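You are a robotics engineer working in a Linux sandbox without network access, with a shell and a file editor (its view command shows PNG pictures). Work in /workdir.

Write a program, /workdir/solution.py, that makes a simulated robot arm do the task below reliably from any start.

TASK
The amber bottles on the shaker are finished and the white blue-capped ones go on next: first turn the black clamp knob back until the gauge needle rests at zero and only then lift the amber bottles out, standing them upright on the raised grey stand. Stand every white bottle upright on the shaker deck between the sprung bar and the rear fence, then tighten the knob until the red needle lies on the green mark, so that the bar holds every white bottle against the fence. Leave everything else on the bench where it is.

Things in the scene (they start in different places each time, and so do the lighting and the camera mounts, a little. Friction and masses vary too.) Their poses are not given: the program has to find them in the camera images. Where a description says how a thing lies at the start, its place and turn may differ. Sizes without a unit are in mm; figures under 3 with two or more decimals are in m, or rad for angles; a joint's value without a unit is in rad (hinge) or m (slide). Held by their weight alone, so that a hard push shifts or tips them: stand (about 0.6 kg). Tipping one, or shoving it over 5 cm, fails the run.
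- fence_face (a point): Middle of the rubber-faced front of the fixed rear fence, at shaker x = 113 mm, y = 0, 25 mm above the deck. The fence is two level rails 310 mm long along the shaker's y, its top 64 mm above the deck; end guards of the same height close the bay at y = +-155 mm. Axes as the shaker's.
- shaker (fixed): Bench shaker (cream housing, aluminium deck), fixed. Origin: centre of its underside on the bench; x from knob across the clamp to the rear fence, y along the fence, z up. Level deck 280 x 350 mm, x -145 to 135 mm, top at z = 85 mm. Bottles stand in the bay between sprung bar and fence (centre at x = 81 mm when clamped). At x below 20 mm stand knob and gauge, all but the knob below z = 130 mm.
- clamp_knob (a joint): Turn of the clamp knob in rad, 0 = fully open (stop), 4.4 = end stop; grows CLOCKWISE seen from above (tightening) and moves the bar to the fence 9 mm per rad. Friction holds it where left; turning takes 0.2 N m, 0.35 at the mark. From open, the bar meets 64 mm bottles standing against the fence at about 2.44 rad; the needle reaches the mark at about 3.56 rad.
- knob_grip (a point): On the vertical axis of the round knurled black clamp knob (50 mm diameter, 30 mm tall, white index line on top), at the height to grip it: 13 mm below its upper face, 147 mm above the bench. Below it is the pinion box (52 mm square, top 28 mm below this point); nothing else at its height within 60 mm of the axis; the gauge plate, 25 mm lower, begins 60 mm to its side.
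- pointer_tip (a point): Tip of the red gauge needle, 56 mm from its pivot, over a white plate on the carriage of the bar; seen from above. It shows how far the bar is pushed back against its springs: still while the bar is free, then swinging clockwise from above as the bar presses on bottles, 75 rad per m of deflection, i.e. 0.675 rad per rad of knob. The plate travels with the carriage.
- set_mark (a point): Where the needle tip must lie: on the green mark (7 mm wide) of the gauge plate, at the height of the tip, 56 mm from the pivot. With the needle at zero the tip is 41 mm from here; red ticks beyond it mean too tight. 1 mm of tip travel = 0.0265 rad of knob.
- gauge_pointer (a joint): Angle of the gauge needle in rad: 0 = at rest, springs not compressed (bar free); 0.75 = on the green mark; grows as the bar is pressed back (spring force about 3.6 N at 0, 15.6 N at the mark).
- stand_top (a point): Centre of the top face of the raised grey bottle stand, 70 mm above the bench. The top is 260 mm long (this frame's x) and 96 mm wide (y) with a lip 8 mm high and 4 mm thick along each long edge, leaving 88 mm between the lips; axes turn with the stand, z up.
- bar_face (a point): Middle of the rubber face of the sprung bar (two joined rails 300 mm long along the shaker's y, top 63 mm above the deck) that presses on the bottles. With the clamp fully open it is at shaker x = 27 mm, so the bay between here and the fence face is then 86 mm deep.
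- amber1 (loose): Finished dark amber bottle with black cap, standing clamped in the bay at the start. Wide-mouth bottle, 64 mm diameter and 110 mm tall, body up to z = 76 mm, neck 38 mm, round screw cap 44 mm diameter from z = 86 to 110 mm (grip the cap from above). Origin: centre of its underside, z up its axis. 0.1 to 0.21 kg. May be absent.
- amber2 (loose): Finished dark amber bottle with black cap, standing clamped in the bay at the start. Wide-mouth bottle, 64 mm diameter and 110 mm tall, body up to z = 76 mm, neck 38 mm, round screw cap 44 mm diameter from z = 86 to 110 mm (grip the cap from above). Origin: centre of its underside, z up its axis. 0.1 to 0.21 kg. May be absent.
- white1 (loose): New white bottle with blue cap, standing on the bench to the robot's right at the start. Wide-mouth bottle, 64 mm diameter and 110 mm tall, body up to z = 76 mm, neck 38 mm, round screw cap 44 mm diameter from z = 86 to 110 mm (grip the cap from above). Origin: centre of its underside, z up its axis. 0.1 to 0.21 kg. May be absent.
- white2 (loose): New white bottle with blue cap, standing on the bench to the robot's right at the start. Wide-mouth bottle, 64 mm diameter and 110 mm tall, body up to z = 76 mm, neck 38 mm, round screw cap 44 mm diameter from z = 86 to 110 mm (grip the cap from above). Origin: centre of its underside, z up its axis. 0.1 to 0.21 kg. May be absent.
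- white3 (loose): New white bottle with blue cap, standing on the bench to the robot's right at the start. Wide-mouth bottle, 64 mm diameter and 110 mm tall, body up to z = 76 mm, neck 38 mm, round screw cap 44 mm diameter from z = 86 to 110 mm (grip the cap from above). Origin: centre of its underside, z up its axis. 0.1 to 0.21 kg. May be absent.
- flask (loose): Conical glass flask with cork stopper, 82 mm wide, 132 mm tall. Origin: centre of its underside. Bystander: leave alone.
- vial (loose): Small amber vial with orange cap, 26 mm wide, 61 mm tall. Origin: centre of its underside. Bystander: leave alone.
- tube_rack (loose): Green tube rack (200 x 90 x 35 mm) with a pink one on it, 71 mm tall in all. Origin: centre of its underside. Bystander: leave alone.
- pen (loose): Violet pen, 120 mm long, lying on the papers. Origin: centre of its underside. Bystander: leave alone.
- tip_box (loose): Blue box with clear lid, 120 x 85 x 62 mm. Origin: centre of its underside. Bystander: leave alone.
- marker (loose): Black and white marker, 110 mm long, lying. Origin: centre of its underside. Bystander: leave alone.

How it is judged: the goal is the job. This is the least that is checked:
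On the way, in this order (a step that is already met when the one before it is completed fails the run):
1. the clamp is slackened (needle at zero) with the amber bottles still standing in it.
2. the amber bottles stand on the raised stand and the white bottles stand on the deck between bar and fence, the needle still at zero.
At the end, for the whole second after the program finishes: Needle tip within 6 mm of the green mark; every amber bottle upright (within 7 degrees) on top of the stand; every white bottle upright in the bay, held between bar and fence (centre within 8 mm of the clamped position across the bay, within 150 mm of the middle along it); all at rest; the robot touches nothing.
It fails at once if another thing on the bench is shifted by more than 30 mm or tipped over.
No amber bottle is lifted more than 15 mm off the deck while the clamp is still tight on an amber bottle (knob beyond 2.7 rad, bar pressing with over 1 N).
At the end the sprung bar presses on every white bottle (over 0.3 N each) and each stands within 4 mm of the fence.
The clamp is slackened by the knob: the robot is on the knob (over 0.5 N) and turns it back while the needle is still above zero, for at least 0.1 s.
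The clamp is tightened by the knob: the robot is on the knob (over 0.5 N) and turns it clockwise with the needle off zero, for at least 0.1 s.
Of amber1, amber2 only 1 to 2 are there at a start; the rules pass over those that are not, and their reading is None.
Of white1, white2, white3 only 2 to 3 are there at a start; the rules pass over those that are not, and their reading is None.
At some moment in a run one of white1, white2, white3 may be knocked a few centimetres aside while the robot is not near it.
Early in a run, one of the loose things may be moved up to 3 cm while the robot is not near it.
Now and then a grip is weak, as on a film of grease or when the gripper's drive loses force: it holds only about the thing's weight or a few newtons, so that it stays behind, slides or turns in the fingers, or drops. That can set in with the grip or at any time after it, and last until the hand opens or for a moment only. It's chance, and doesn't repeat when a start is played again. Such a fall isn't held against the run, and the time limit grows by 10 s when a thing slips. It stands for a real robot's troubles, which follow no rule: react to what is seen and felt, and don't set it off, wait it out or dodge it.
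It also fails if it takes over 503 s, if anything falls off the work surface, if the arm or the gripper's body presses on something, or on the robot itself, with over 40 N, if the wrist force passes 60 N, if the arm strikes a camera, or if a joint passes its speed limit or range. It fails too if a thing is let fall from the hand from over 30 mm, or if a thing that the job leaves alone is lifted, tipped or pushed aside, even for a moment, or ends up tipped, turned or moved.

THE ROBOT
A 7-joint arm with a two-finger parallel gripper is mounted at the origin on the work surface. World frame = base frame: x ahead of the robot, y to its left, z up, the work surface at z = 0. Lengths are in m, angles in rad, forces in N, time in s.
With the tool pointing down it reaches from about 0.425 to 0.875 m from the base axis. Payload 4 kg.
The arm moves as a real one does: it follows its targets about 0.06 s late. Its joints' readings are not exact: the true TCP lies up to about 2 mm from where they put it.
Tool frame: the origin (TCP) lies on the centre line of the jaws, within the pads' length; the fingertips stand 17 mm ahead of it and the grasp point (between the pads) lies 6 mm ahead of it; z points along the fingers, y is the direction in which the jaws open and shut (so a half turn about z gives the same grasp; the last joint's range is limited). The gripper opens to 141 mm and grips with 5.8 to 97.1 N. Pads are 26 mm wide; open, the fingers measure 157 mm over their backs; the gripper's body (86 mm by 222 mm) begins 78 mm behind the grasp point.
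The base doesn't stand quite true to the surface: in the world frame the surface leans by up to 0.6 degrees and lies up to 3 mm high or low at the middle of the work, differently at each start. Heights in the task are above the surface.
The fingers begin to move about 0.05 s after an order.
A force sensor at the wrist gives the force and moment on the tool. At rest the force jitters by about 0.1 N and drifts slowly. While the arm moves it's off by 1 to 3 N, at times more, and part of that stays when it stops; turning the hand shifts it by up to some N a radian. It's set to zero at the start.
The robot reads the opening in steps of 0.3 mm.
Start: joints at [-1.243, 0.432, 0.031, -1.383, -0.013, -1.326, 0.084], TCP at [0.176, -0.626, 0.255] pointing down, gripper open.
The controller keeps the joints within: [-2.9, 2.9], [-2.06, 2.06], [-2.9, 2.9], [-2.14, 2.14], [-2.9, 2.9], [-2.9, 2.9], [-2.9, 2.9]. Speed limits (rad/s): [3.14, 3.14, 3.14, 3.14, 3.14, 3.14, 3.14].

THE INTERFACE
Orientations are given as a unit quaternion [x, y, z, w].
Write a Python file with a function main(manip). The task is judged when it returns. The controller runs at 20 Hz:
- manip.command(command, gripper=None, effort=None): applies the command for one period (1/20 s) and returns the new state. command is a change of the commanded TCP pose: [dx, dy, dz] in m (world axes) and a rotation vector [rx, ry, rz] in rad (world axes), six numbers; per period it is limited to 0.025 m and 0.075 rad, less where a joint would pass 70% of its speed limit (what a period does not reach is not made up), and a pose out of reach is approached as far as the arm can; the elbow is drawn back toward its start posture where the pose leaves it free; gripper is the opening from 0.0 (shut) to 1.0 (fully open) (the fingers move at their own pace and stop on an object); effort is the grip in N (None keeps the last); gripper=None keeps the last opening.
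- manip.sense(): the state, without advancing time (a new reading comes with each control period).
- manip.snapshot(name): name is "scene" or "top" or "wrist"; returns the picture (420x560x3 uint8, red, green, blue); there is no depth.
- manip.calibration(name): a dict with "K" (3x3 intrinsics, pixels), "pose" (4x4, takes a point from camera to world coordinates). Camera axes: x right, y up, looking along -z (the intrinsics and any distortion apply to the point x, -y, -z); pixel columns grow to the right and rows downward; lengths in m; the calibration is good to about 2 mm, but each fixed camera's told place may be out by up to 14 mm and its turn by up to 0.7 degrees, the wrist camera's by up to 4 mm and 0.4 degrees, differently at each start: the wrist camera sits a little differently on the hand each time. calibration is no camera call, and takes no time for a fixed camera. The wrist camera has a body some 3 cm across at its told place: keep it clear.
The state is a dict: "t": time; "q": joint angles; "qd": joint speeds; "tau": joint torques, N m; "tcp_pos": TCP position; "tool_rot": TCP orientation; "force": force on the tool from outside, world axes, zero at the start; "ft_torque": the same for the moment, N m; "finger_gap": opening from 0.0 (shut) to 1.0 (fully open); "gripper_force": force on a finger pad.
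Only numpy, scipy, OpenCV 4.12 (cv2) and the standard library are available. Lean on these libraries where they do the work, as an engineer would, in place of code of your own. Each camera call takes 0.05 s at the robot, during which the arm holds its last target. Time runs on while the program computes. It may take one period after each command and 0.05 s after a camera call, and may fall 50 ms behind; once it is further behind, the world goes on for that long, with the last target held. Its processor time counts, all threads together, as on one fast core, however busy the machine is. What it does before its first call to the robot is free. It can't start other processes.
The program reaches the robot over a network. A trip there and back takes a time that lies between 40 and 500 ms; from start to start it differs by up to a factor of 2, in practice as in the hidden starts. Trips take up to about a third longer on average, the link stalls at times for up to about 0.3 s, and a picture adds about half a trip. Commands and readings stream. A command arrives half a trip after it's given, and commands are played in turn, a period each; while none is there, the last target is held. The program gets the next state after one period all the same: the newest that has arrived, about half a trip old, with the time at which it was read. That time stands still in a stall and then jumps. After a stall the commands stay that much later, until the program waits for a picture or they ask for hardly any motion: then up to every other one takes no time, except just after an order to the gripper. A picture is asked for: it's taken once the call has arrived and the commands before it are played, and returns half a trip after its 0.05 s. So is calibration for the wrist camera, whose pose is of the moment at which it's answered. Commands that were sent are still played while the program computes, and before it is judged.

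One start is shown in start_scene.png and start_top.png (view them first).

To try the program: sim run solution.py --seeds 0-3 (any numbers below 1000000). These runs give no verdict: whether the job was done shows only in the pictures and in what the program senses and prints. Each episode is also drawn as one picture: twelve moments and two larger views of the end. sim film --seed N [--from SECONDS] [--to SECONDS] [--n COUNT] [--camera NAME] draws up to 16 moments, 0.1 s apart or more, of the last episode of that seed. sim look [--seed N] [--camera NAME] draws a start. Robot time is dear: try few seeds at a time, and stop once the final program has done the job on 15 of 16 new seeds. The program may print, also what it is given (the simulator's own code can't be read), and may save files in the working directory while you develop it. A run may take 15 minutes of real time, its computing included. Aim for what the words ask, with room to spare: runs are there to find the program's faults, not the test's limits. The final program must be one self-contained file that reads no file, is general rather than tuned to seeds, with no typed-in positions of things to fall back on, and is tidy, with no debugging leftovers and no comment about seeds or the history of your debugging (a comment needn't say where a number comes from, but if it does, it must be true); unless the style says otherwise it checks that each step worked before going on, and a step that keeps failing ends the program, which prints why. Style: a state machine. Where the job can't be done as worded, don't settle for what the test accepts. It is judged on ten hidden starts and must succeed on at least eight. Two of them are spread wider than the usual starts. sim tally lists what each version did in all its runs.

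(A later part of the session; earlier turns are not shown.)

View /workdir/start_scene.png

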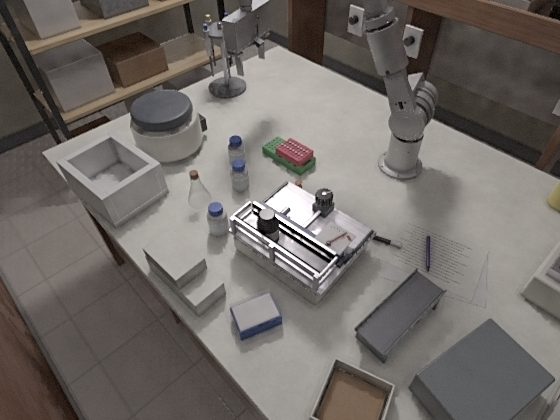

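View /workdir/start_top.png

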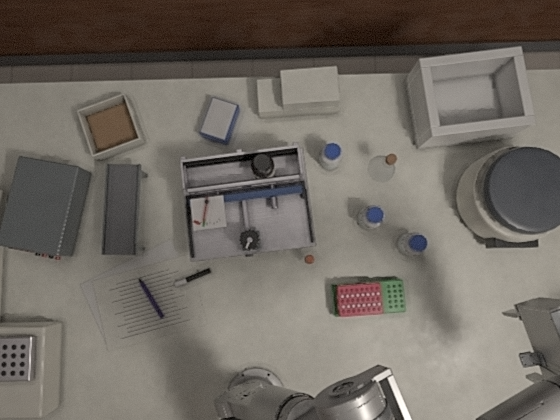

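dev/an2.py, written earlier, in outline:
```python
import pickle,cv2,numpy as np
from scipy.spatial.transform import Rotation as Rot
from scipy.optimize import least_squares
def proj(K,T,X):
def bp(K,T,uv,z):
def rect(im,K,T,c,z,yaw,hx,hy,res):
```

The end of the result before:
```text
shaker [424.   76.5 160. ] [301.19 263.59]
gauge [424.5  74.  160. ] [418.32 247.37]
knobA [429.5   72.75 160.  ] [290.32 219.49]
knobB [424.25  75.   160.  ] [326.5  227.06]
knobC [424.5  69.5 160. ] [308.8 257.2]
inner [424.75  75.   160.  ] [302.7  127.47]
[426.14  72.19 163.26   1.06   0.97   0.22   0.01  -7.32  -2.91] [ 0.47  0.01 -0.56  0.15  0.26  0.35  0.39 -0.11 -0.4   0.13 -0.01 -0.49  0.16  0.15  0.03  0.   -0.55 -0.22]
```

```bash
cd /workdir; cat > dev/an3.py <<'E'
from an2 import *
x=np.load('/workdir/dev/x1.npy')
dX=np.eye(4);dX[:3,3]=x[3:6];dX[:3,:3]=Rot.from_rotvec(x[6:9]).as_matrix()
def cam(t): return D[t]['c']['K'],D[t]['c']['pose']@dX
def tri(obs):
    r=least_squares(lambda X:np.concatenate([proj(*cam(t),X)-np.array(uv) for t,uv in obs.items()]),[.5,.1,.12],x_scale=1e-3)
    return r.x,np.abs(r.fun).max()
if __name__=='__main__':
  # plane sweep for heights of plate, beam, fence
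  def sweep(tags,c,h,zs):
    out=[]
    for z in zs:
        rs=[cv2.GaussianBlur(rect(D[t]['im'],*cam(t),c,z,0,h[0],h[1],.0005).astype(np.float32),(0,0),1.5) for t in tags]
        rs=[(r-r.mean())/r.std() for r in rs]
        out.append(np.var(rs,0).mean())
    return zs[np.argmin(out)],min(out)
  print('ticks',sweep(['shaker','gauge','knobB','knobC','amber'],(.468,.175),(.008,.02),np.arange(.11,.14,.0005)))
  print('needle',sweep(['shaker','gauge','knobB','knobC','amber'],(.505,.185),(.008,.012),np.arange(.11,.14,.0005)))
  yaw=np.radians(6.3)
  c=x[:2]+0.10*np.array([np.cos(yaw),np.sin(yaw)])
  ims=[]
  for t,z in (('shaker',.124),('shaker',.151),('gauge',.124),('bay',.151)):
    r=rect(D[t]['im'],*cam(t),c,z,yaw,.15,.2,.0005).copy()
    for k in range(0,601,100): cv2.line(r,(0,k),(800,k),(255,255,0),1)
    for k in range(0,801,100): cv2.line(r,(k,0),(k,600),(255,255,0),1)
    ims.append(r[:,:,::-1])
  cv2.imwrite('/workdir/dev/m0.png',np.vstack([np.hstack(ims[:2]),np.hstack(ims[2:])]))
E
cd dev; python3 an3.py
```

View /workdir/dev/m0.png

```text
ticks (np.float64(0.12400000000000001), np.float32(0.16974922))
needle (np.float64(0.126), np.float32(0.045330502))
```

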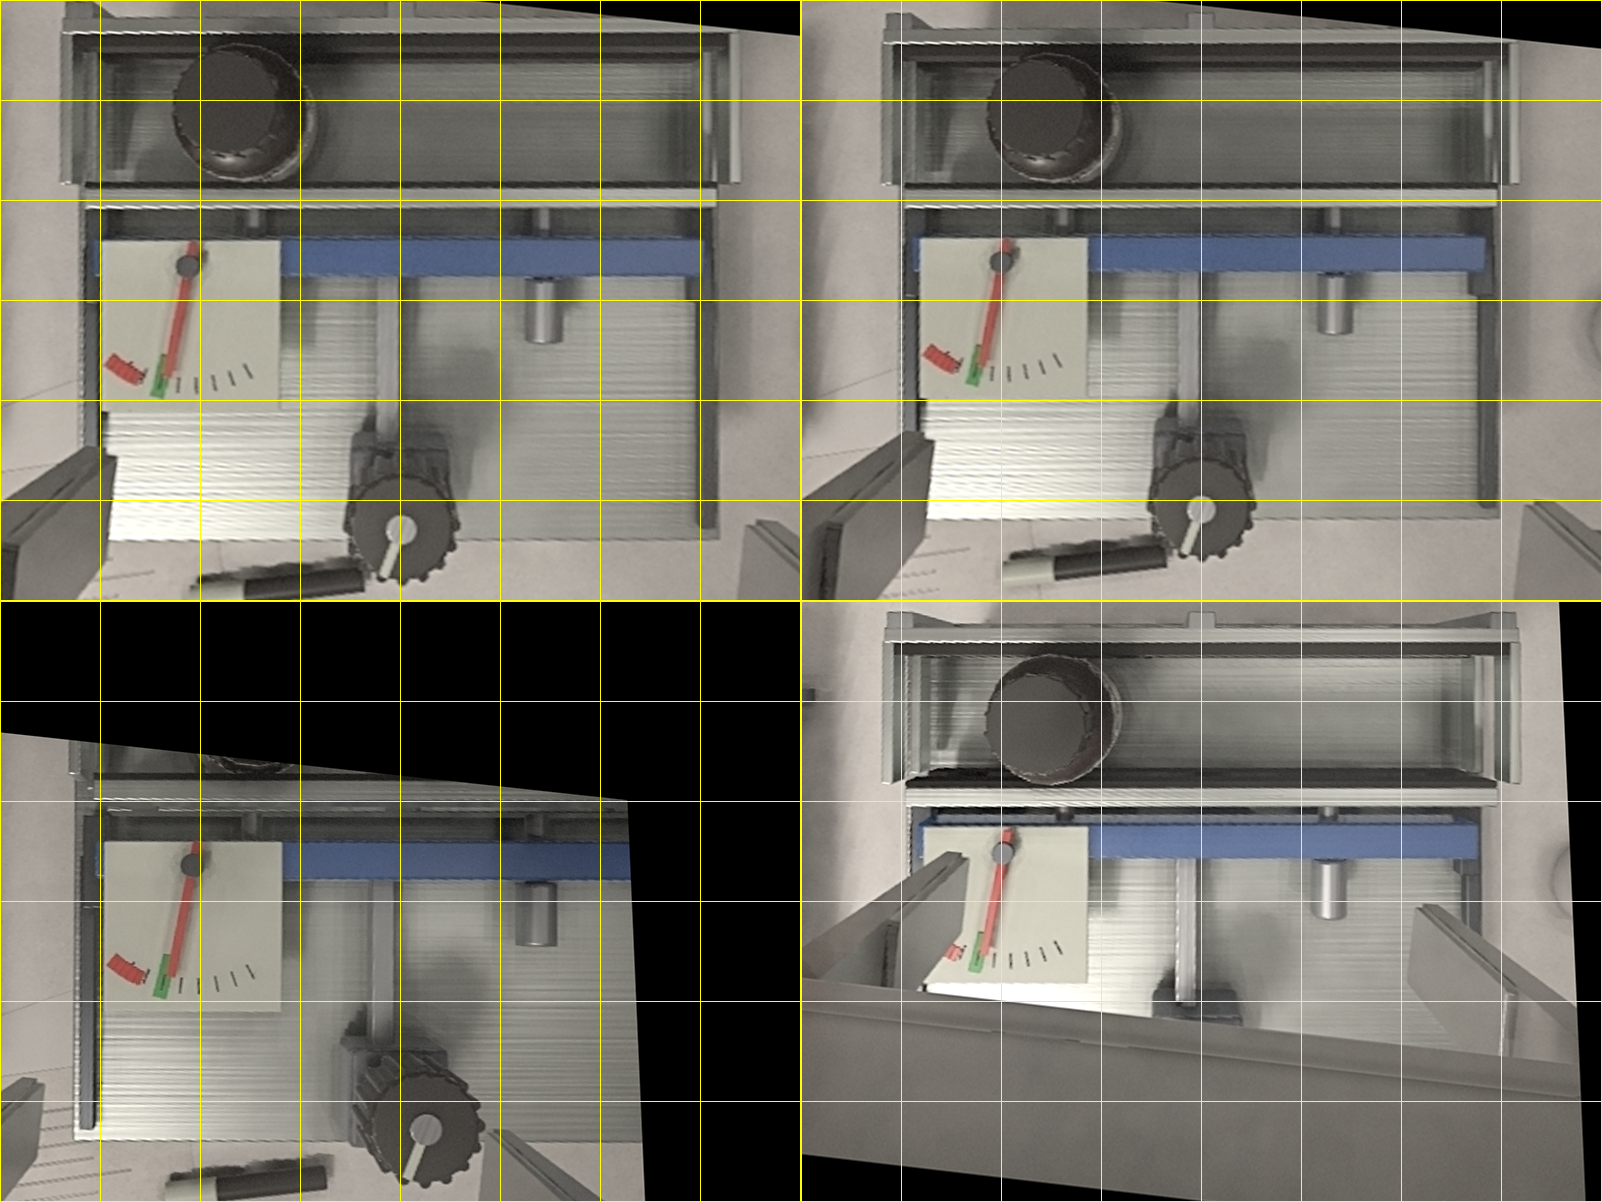

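```bash
cd /workdir; cat > dev/p1_head.py <<'E'
"""Swap the amber bottles on the shaker for the white ones and clamp them.

The fixed top camera gives the rough layout, the wrist camera measures each
thing just before it is handled, and a state machine (class Job) checks every
step and repeats the ones that did not work.  Units are m, rad, N and s.
"""
from dataclasses import dataclass

import cv2
import numpy as np
from scipy import ndimage
from scipy.optimize import least_squares
from scipy.spatial.transform import Rotation

# Bottles; heights are above the underside.
BODY_RADIUS, BODY_TOP = 0.032, 0.076
CAP_RADIUS, CAP_BOTTOM, CAP_TOP = 0.022, 0.086, 0.110

# Shaker, in its own frame.
DECK_TOP, FENCE_TOP = 0.085, 0.149
DECK_X, DECK_HALF_Y = (-0.145, 0.135), 0.175
BAR_OPEN_X, CLAMPED_X, FENCE_X, BAY_HALF_Y = 0.027, 0.081, 0.113, 0.155
KNOB_X, KNOB_TOP, KNOB_DIAMETER = -0.110, 0.160, 0.050
HUB_RADIUS, HUB_TOP = 0.007, 0.162
KNOB_AT_MARK, CARRIAGE_PER_RAD, NEEDLE_PER_RAD = 3.56, 0.009, 0.675
BEAM_OPEN_X, BEAM_MIDDLE_Y, BEAM_TOP = -0.021, -0.046, 0.120   # visible part of the blue carriage
PIVOT_OPEN = np.array([-0.024, 0.104])
PLATE_TOP, NEEDLE_TOP, NEEDLE_LENGTH, NEEDLE_AT_MARK = 0.123, 0.125, 0.056, 0.75

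# Stand.
STAND_HALF_X, STAND_HALF_Y, STAND_TOP, LIP_TOP = 0.130, 0.048, 0.070, 0.078

# Robot.
PERIOD = 0.05
FULL_GAP, FINGERTIP = 0.141, 0.017
REACH = (0.25, 0.90)


class StepFailed(Exception):
    """A step did not have the effect it should have had."""


def wrap(angle):
    return (angle + np.pi) % (2 * np.pi) - np.pi


def direction(angle):
    return np.stack([np.cos(angle), np.sin(angle)], -1)


def bearing(xy):
    return np.arctan2(xy[1], xy[0])


def at_height(xy, z):
    xy = np.asarray(xy, float)
    return np.concatenate([xy, np.broadcast_to(z, xy.shape[:-1])[..., None]], -1)


@dataclass
class Frame:
    """A level frame on the bench."""
    origin: np.ndarray
    yaw: float

    def axes(self):
        return direction(np.array([self.yaw, self.yaw + np.pi / 2]))

    def world(self, xy):
        return self.origin + np.asarray(xy) @ self.axes()

    def local(self, xy):
        return (np.asarray(xy) - self.origin) @ self.axes().T

E
cat > dev/p2_vision.py <<'E'

# ---------------------------------------------------------------- vision

def brightness(rgb):
    return np.log(rgb.mean(-1) + 10.0)


def blueness(rgb):
    """Strength of blue whatever the lighting; violet does not count."""
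    r, g, b = np.moveaxis(rgb, -1, 0)
    return (b - np.maximum(r, g) - 2 * np.maximum(r - g, 0)) / (b + 20.0)


def redness(rgb):
    r, g, b = np.moveaxis(rgb, -1, 0)
    return (r - np.maximum(g, b)) / (r + 20.0)


def greenness(rgb):
    r, g, b = np.moveaxis(rgb, -1, 0)
    return (g - np.maximum(r, b)) / (g + 20.0)


class View:
    """A picture together with the camera that took it."""

    def __init__(self, image, intrinsics, pose):
        self.image = image.astype(np.float32)
        self.intrinsics = np.asarray(intrinsics)
        self.pose = np.asarray(pose)

    def project(self, points):
        cam = (points - self.pose[:3, 3]) @ self.pose[:3, :3] * (1, -1, -1)
        pixel = cam @ self.intrinsics.T
        return pixel[..., :2] / pixel[..., 2:]

    def colours(self, points):
        """Colours seen at a two-dimensional array of world points."""
        pixels = self.project(points).astype(np.float32)
        return cv2.remap(self.image, pixels, None, cv2.INTER_LINEAR, borderMode=cv2.BORDER_REPLICATE)

    def plan(self, frame, z, half_x, half_y, step):
        """The level plane at height z as seen from straight above: world xy and colour of each cell."""
        xs, ys = (np.arange(-round(h / step), round(h / step) + 1) * step for h in (half_x, half_y))
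        xy = frame.world(np.stack(np.meshgrid(xs, ys, indexing="ij"), -1))
        return xy, self.colours(at_height(xy, z))


def grid(centre, half, step):
    ticks = np.arange(-round(half / step), round(half / step) + 1) * step
    return centre + np.stack(np.meshgrid(ticks, ticks), -1).reshape(-1, 2)


def ring(view, centres, radius, z, count=48):
    """Colours on a level circle about each of the centres."""
    spokes = direction(np.linspace(0, 2 * np.pi, count, endpoint=False))
    return view.colours(at_height(centres[:, None] + radius * spokes, z))


def best_centre(score, centre, half, coarse):
    """Coarse-to-fine search for the centre with the highest score."""
    for reach, step in ((half, coarse), (1.5 * coarse, coarse / 6)):
        centres = grid(centre, reach, step)
        scores = score(centres)
        centre = centres[scores.argmax()]
    return centre, scores.max()


def blobs(mask, xy):
    """World points of each connected patch of a mask, largest first."""
    labels, _ = ndimage.label(mask)
    patches = [xy[box][labels[box] == i + 1] for i, box in enumerate(ndimage.find_objects(labels))]
    return sorted(patches, key=len, reverse=True)


def long_axis(points):
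    """Centre, unit long axis, length and width of a patch of points."""
    centre = points.mean(0)
    spread, axes = np.linalg.eigh(np.cov(points.T))
    width, length = np.sqrt(12 * np.maximum(spread, 0))
    return centre, axes[:, 1], length, width


def workspace_plan(view, z, step):
    xy, rgb = view.plan(Frame(np.array([REACH[1] / 2, 0.0]), 0.0), z, REACH[1] / 2, REACH[1], step)
    distance = np.linalg.norm(xy, axis=-1)
    return xy, rgb, (distance > REACH[0]) & (distance < REACH[1])


def rough_shaker(view):
    """Shaker frame from the long blue carriage beam; the knob is on the robot's side of it."""
    xy, rgb, reachable = workspace_plan(view, BEAM_TOP, 0.002)
    for threshold in (0.14, 0.10, 0.18, 0.07):
        for points in blobs((blueness(rgb) > threshold) & reachable, xy):
            if len(points) < 300:
                break
            centre, axis, length, width = long_axis(points)
            if 0.17 < length < 0.26 and width < 0.035:
                across = np.array([axis[1], -axis[0]])
                frame = Frame(centre, bearing(across * np.sign(across @ centre)))
                beam_x = BEAM_OPEN_X + CARRIAGE_PER_RAD * KNOB_AT_MARK
                return Frame(frame.world([-beam_x, -BEAM_MIDDLE_Y]), frame.yaw)
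    raise StepFailed("the shaker is not to be seen")


def rough_blue_caps(view):
    """Places of the compact blue patches of a cap's size."""
    step = 0.002
    xy, rgb, reachable = workspace_plan(view, CAP_TOP, step)
    mask = (blueness(rgb) > 0.17) & reachable
    caps = []
    for points in blobs(mask, xy):
        if 0.0009 < len(points) * step ** 2 < 0.0030:
            centre, _, length, width = long_axis(points)
            if length < 0.062 and width > 0.028:
                caps.append(centre)
    return caps


def find_stand(view, centre, half, yaws, step):
    """Best match of the stand's top: an even patch of its size with an edge along all four sides."""
    best = (-np.inf, None)
    nx, ny = round(STAND_HALF_X / step), round(STAND_HALF_Y / step)
    for yaw in yaws:
        xy, rgb = view.plan(Frame(centre, yaw), LIP_TOP - 0.002, half + STAND_HALF_X + 2 * step,
                            half + STAND_HALF_Y + 2 * step, step)
        light = cv2.GaussianBlur(brightness(rgb), (0, 0), 0.8)
        ends, sides = (np.tanh(np.abs(slope) * 0.04 / step) for slope in np.gradient(light))
        clutter = cv2.blur(np.maximum(ends, sides), (int(1.4 * ny) | 1, int(1.8 * nx) | 1))
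        ends, sides = cv2.blur(ends, (2 * ny - 1, 1)), cv2.blur(sides, (1, 2 * nx - 1))
        edges = np.stack([np.roll(ends, nx, 0), np.roll(ends, -nx, 0), np.roll(sides, ny, 1), np.roll(sides, -ny, 1)])
        inner = np.s_[nx + 2:-nx - 2, ny + 2:-ny - 2]
        score = ((edges.mean(0) + edges.min(0)) / 2 - clutter)[inner]
        cell = np.unravel_index(score.argmax(), score.shape)
        if score[cell] > best[0]:
            best = (score[cell], Frame(xy[inner][cell], yaw))
    return best


def find_hub(view, near, half, z):
    """The bright hub in the middle of the black knob."""
    def score(centres):
        def light(radius):
            return brightness(ring(view, centres, radius, z))
        rim = np.tanh(3 * (light(HUB_RADIUS - 0.001) - light(HUB_RADIUS + 0.001))).mean(1)
        face = np.concatenate([light(0.012), light(0.020)], 1)
        return rim - np.abs(face - np.median(face, 1)[:, None]).mean(1)
    return best_centre(score, near, half, 0.0015)


def index_direction(view, hub, z):
    """World direction of the white line on the knob, and its contrast."""
    light = np.mean([brightness(ring(view, hub[None], r, z, 360))[0] for r in np.arange(0.011, 0.022, 0.001)], 0)
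    light = ndimage.gaussian_filter1d(light, 4, mode="wrap")
    return np.radians(light.argmax()), light.max() - np.median(light)


def beam_yaw(view, shaker, floor):
    """Shaker yaw from the middle line of the blue carriage beam."""
    window = Frame(shaker.world([0.0, BEAM_MIDDLE_Y]), shaker.yaw)
    xy, rgb = view.plan(window, floor + BEAM_TOP, 0.055, 0.080, 0.0005)
    patches = blobs(blueness(rgb) > 0.14, xy)
    if not patches or long_axis(patches[0])[2] < 0.12:
        raise StepFailed("the blue carriage is not to be seen")
    x, y = window.local(patches[0]).T
    return shaker.yaw - np.arctan(np.polyfit(y, x, 1)[0])


def read_needle(view, shaker, floor, knob):
    """Needle angle (0 at rest), from where it points compared with the green mark."""
    pivot = shaker.world(PIVOT_OPEN + (CARRIAGE_PER_RAD * knob, 0.0))
    window = Frame(pivot, shaker.yaw)
    xy, rgb = view.plan(window, floor + NEEDLE_TOP, 0.075, 0.045, 0.0005)
    shaft = (np.linalg.norm(xy - pivot, axis=-1) < 0.046) & (window.local(xy)[..., 0] < -0.008)
    needles = blobs((redness(rgb) > 0.2) & shaft, xy)
    xy, rgb = view.plan(window, floor + PLATE_TOP, 0.075, 0.045, 0.0005)
    marks = blobs(greenness(rgb) > 0.13, xy)
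    if not needles or not marks or len(needles[0]) < 200 or len(marks[0]) < 100:
        raise StepFailed("the gauge cannot be read")
    centre, axis, _, _ = long_axis(needles[0])
    axis = axis * np.sign(axis @ (centre - pivot))
    pivot = centre + axis * (axis @ (pivot - centre))
    radii = np.linalg.norm(marks[0] - pivot, axis=1)
    mark = marks[0][radii > radii.max() - 0.007].mean(0)      # the needle never covers the outer end
    return NEEDLE_AT_MARK + wrap(bearing(mark - pivot) - bearing(axis))


def bottle_score(view, colour, centres, base):
    """How well an upright bottle standing at height `base` matches at each of the centres (about 1 at best)."""
    def rim(feature, radius, z):
        inner, outer = (feature(ring(view, centres, radius + d, base + z)) for d in (-0.0015, 0.0025))
        return inner - outer
    face = np.concatenate([ring(view, centres, r, base + CAP_TOP, 16) for r in (0.008, 0.017)], 1)
    if colour == "white":
        return np.tanh(5 * rim(blueness, CAP_RADIUS, CAP_TOP)).mean(1) * (blueness(face) > 0.12).mean(1)
    body = np.tanh(-3 * rim(brightness, BODY_RADIUS, BODY_TOP)).mean(1)
    cap = np.tanh(6 * np.abs(rim(brightness, CAP_RADIUS, CAP_TOP))).mean(1)
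    dark = np.clip((np.median(brightness(view.image)) - brightness(face).mean(1)) / 0.3, 0, 1)
    return 0.4 * body + 0.4 * cap + 0.3 * dark - 2 * brightness(face).std(1)

E
cat dev/p1_head.py dev/p2_vision.py > dev/vis.py
cat > dev/t1.py <<'E'
from vis import *
import pickle,time
from an3 import cam,D,x
np.set_printoptions(precision=4,suppress=True,linewidth=150)
c=D['top']['c']
ims=[]
for s in range(28):
    im=cv2.imread(f'looks/top_{s}.png');v=View(im[:,:,::-1],c['K'],c['pose']);t=time.time()
    sh=rough_shaker(v);caps=rough_blue_caps(v)
    sc,st=find_stand(v,np.array([.45,0.]),.62,np.radians(np.arange(-45,46,3)),.004)
    print(s,sh,len(caps),round(sc,2),st,round(time.time()-t,2))
    def poly(f,hx,hy,z): cv2.polylines(im,[v.project(at_height(f.world([[hx[0],-hy],[hx[0],hy],[hx[1],hy],[hx[1],-hy]]),z)).astype(np.int32)],True,(0,255,0),1)
    poly(st,(-.13,.13),.048,.076);poly(sh,(.049,.113),.155,.149)
    cv2.circle(im,v.project(at_height(sh.world([-.11,0]),.16)).astype(int),2,(0,255,255),-1)
    for p in caps: cv2.circle(im,v.project(at_height(p,.11)).astype(int),12,(0,0,255),1)
    ims.append(im[80:330,40:500])
cv2.imwrite('m0.png',np.vstack([np.hstack(ims[i:i+4]) for i in range(0,28,4)]))
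V={t:View(D[t]['im'],*cam(t)) for t in D}
for t in ['shaker','gauge','knobA','knobB','knobC','inner']:
    h,sc=find_hub(V[t],np.array([.41,.09]),.045,.163);print(t,h,sc,index_direction(V[t],h,.161))
yaw=np.radians(5);sh=Frame(x[:2]+.11*direction(yaw),yaw)
for t in ['shaker','bay','gauge','knobB']: print(t,np.degrees(beam_yaw(V[t],sh,.001)))
yaw=beam_yaw(V['shaker'],sh,.001);sh=Frame(x[:2]+.11*direction(yaw),yaw)
for t in ['shaker','gauge','knobB','knobC','amber']: print(t,read_needle(V[t],sh,.001,3.53))
for t in ['shaker','bay','amber']:
    p,sc=best_centre(lambda c:bottle_score(V[t],'amber',c,.086),np.array([.59,.176]),.06,.003);print(t,sh.local(p),sc)
    ys=np.arange(-.125,.125,.002);print(np.round(bottle_score(V[t],'amber',sh.world(np.c_[0*ys+.081,ys]),.086),1))
for t in ['whites','w1']:
    p,sc=best_centre(lambda c:bottle_score(V[t],'white',c,.001),np.array([.51,-.2]),.06,.003);print(t,p,sc)
for t in ['stand','stand0']:
    t0=time.time();print(t,find_stand(V[t],np.array([.47,.418]),.06,np.radians(np.arange(-5,15,1)),.002),time.time()-t0)
E
cd dev; python3 t1.py
```

View /workdir/dev/m0.png

```text
0 Frame(origin=array([0.5399, 0.0149]), yaw=np.float64(0.10911544583259279)) 3 0.68 Frame(origin=array([0.5294, 0.3684]), yaw=np.float64(-0.05235987755982989)) 0.43
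1 Frame(origin=array([0.526 , 0.0974]), yaw=np.float64(0.10405914248842166)) 2 0.53 Frame(origin=array([0.4662, 0.42  ]), yaw=np.float64(0.10471975511965978)) 0.39
2 Frame(origin=array([ 0.5578, -0.0887]), yaw=np.float64(-0.13631747169907213)) 3 0.6 Frame(origin=array([0.5425, 0.2678]), yaw=np.float64(-0.10471975511965978)) 0.4
3 Frame(origin=array([0.5706, 0.0335]), yaw=np.float64(-0.01765266431834292)) 3 0.65 Frame(origin=array([0.538, 0.388]), yaw=np.float64(0.0)) 0.4
4 Frame(origin=array([0.5886, 0.0385]), yaw=np.float64(-0.1340687777016636)) 3 0.6 Frame(origin=array([0.542, 0.372]), yaw=np.float64(0.0)) 0.38
5 Frame(origin=array([0.5866, 0.0099]), yaw=np.float64(0.06113693941050388)) 3 0.59 Frame(origin=array([0.5212, 0.3764]), yaw=np.float64(0.3141592653589793)) 0.38
6 Frame(origin=array([0.5379, 0.0909]), yaw=np.float64(-0.08954815015137786)) 2 0.38 Frame(origin=array([0.5071, 0.4047]), yaw=np.float64(0.20943951023931956)) 0.37
7 Frame(origin=array([ 0.5364, -0.0025]), yaw=np.float64(-0.1122967317735951)) 2 0.41 Frame(origin=array([0.4883, 0.3394]), yaw=np.float64(0.20943951023931956)) 0.39
8 Frame(origin=array([0.5423, 0.0879]), yaw=np.float64(0.017539635595688188)) 3 0.44 Frame(origin=array([0.5445, 0.4135]), yaw=np.float64(0.05235987755982989)) 0.4
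9 Frame(origin=array([ 0.5308, -0.0078]), yaw=np.float64(0.06880390143770167)) 2 0.71 Frame(origin=array([0.478, 0.354]), yaw=np.float64(0.3141592653589793)) 0.38
10 Frame(origin=array([0.5686, 0.0664]), yaw=np.float64(-0.09371857580849863)) 3 0.54 Frame(origin=array([0.5267, 0.4089]), yaw=np.float64(0.20943951023931956)) 0.38
11 Frame(origin=array([0.594 , 0.0215]), yaw=np.float64(-0.12550958403071397)) 2 0.69 Frame(origin=array([0.55 , 0.368]), yaw=np.float64(0.0)) 0.38
12 Frame(origin=array([ 0.5924, -0.0534]), yaw=np.float64(-0.11023682732871566)) 3 0.42 Frame(origin=array([0.558, 0.264]), yaw=np.float64(0.0)) 0.37
13 Frame(origin=array([ 0.5921, -0.0029]), yaw=np.float64(-0.06762802511918345)) 3 0.5 Frame(origin=array([0.5079, 0.3414]), yaw=np.float64(-0.05235987755982989)) 0.38
14 Frame(origin=array([ 0.5783, -0.022 ]), yaw=np.float64(-0.16865848641215625)) 3 0.43 Frame(origin=array([0.5442, 0.3511]), yaw=np.float64(0.15707963267948966)) 0.38
15 Frame(origin=array([0.571 , 0.0455]), yaw=np.float64(-0.1424244930530668)) 2 0.4 Frame(origin=array([0.531 , 0.3647]), yaw=np.float64(0.05235987755982989)) 0.39
16 Frame(origin=array([0.5536, 0.0228]), yaw=np.float64(-0.033902648306721336)) 2 0.51 Frame(origin=array([0.5134, 0.3486]), yaw=np.float64(0.3141592653589793)) 0.38
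17 Frame(origin=array([0.5725, 0.0191]), yaw=np.float64(-0.07156339429545583)) 3 0.53 Frame(origin=array([0.5076, 0.3777]), yaw=np.float64(0.15707963267948966)) 0.39
18 Frame(origin=array([0.6205, 0.0204]), yaw=np.float64(0.005788342362791606)) 3 0.38 Frame(origin=array([0.5699, 0.3404]), yaw=np.float64(0.20943951023931956)) 0.38
19 Frame(origin=array([0.5787, 0.0018]), yaw=np.float64(-0.1269315774668297)) 3 0.63 Frame(origin=array([0.5336, 0.3413]), yaw=np.float64(0.15707963267948966)) 0.37
20 Frame(origin=array([0.568 , 0.0069]), yaw=np.float64(-0.018635226343337637)) 2 0.5 Frame(origin=array([0.5361, 0.3434]), yaw=np.float64(0.3141592653589793)) 0.38
21 Frame(origin=array([0.5393, 0.0655]), yaw=np.float64(-0.07825600042406267)) 3 0.31 Frame(origin=array([0.4785, 0.4172]), yaw=np.float64(0.3141592653589793)) 0.41
22 Frame(origin=array([ 0.5839, -0.0162]), yaw=np.float64(0.03289817437798191)) 2 0.44 Frame(origin=array([0.5477, 0.3616]), yaw=np.float64(0.2617993877991494)) 0.38
23 Frame(origin=array([0.5541, 0.0365]), yaw=np.float64(-0.10587464346043143)) 2 0.28 Frame(origin=array([0.5392, 0.3827]), yaw=np.float64(0.15707963267948966)) 0.38
24 Frame(origin=array([0.5897, 0.0441]), yaw=np.float64(-0.03489653483990908)) 2 0.42 Frame(origin=array([0.5712, 0.4022]), yaw=np.float64(-0.05235987755982989)) 0.38
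25 Frame(origin=array([0.6088, 0.0104]), yaw=np.float64(-0.024569406726972415)) 3 0.35 Frame(origin=array([0.5508, 0.35  ]), yaw=np.float64(0.2617993877991494)) 0.37
26 Frame(origin=array([ 0.5913, -0.0997]), yaw=np.float64(0.0025097831351625064)) 3 0.45 Frame(origin=array([0.582, 0.252]), yaw=np.float64(0.0)) 0.39
27 Frame(origin=array([ 0.5841, -0.1037]), yaw=np.float64(0.01838536619065225)) 2 0.5 Frame(origin=array([0.562, 0.256]), yaw=np.float64(0.0)) 0.38
shaker [0.4263 0.0725] 0.80610704 (np.float64(2.897246558310587), np.float32(0.7008462))
gauge [0.4258 0.0717] 0.7578158 (np.float64(2.9321531433504737), np.float32(0.7722645))
knobA [0.426 0.072] 0.7398179 (np.float64(2.8448866807507573), np.float32(0.6709604))
knobB [0.4258 0.0727] 0.7921016 (np.float64(2.91469985083053), np.float32(0.71075296))
knobC [0.426  0.0722] 0.77454185 (np.float64(2.897246558310587), np.float32(0.85210896))
inner [0.4255 0.0722] 0.7644759 (np.float64(2.897246558310587), np.float32(0.7584348))
shaker 6.316661030418342
bay 6.208801487924959
gauge 5.972139827970121
knobB 14.905899906170635
shaker 0.6942775588059535
gauge 0.6927153557389985
knobB 0.6932451411820693
knobC 0.6960943263886645
amber 0.685618776208333
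shaker [0.0841 0.0734] 0.75221217
[-0.2 -0.2 -0.2 -0.1  0.  -0.  -0.1 -0.2 -0.2 -0.1 -0.1 -0.1 -0.2 -0.2 -0.2 -0.2 -0.2 -0.2 -0.2 -0.1 -0.2 -0.2 -0.2 -0.2 -0.2 -0.2 -0.2 -0.2 -0.2
 -0.2 -0.2 -0.2 -0.2 -0.2 -0.2 -0.2 -0.1 -0.2 -0.2 -0.1 -0.1 -0.2 -0.1 -0.1 -0.2 -0.1 -0.1 -0.1 -0.1 -0.1 -0.1 -0.1 -0.1 -0.1 -0.1 -0.1 -0.1 -0.1
 -0.1 -0.1 -0.1 -0.1 -0.1 -0.1 -0.1 -0.1 -0.1 -0.1 -0.1 -0.1 -0.1 -0.1 -0.1 -0.1 -0.1 -0.1 -0.2 -0.2 -0.2 -0.2 -0.2 -0.2 -0.2 -0.2 -0.1 -0.1 -0.
  0.   0.1  0.   0.   0.1  0.1  0.1  0.1  0.1  0.2  0.2  0.5  0.5  0.6  0.5  0.4  0.2  0.1  0.1  0.   0.  -0.   0.   0.  -0.   0.   0.   0.   0.1
  0.1  0.1  0.   0.   0.   0.1  0.1 -0.  -0.1]
bay [0.0791 0.0734] 0.7501269
[-0.3 -0.2 -0.2 -0.2 -0.2 -0.1 -0.2 -0.1 -0.  -0.   0.   0.   0.1  0.1  0.  -0.  -0.1 -0.1 -0.1 -0.1 -0.2 -0.2 -0.1 -0.1 -0.1 -0.1 -0.1 -0.1 -0.1
 -0.1 -0.1 -0.1 -0.2 -0.2 -0.2 -0.2 -0.1 -0.1 -0.1 -0.1 -0.1 -0.1 -0.1 -0.1 -0.1 -0.1 -0.1 -0.1 -0.1 -0.1 -0.1 -0.1 -0.1 -0.1 -0.1 -0.1 -0.1 -0.1
 -0.1 -0.1 -0.  -0.1 -0.  -0.  -0.1 -0.   0.   0.  -0.   0.   0.   0.1  0.1  0.1  0.1  0.1  0.   0.   0.  -0.  -0.1 -0.  -0.  -0.   0.  -0.  -0.1
  0.1  0.1  0.1  0.1  0.1  0.2  0.2  0.3  0.3  0.3  0.3  0.5  0.6  0.6  0.6  0.4  0.2  0.2  0.1  0.1 -0.  -0.1 -0.1 -0.1 -0.1 -0.2 -0.2 -0.1 -0.1
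 -0.2 -0.1 -0.1 -0.1 -0.1 -0.  -0.1 -0.2 -0.1]
amber [0.0783 0.075 ] 0.6686779
[ 0.2  0.2  0.2  0.2  0.2  0.2  0.2  0.2  0.2  0.2  0.2  0.2  0.2  0.2  0.2  0.2  0.2  0.2  0.2  0.2  0.2  0.2  0.2  0.2  0.2  0.2  0.2  0.2  0.2
  0.2  0.2  0.2  0.2  0.2  0.2  0.2  0.2  0.2  0.2  0.2  0.1  0.1  0.1  0.1  0.2  0.1  0.1  0.1  0.1  0.1  0.1  0.1  0.1  0.1  0.1  0.1  0.1  0.1
  0.1  0.1  0.1  0.1  0.   0.   0.  -0.   0.  -0.  -0.  -0.  -0.  -0.   0.   0.  -0.1 -0.1 -0.1 -0.1 -0.1 -0.1 -0.1 -0.2 -0.2 -0.2 -0.2 -0.2 -0.2
 -0.2 -0.2 -0.2 -0.2 -0.1 -0.1 -0.  -0.   0.   0.1  0.2  0.4  0.5  0.5  0.5  0.4  0.3  0.2  0.2  0.2  0.3  0.2  0.2  0.1  0.   0.1  0.  -0.1 -0.1
 -0.1 -0.1 -0.1 -0.1  0.  -0.1 -0.1 -0.   0.1]
whites [ 0.5235 -0.219 ] 0.9289098381996155
w1 [ 0.5235 -0.219 ] 0.934417724609375
stand (np.float32(0.5964173), Frame(origin=array([0.4779, 0.4029]), yaw=np.float64(0.12217304763960307))) 0.03735685348510742
stand0 (np.float32(0.55847514), Frame(origin=array([0.4777, 0.4048]), yaw=np.float64(0.12217304763960307))) 0.04311251640319824
```

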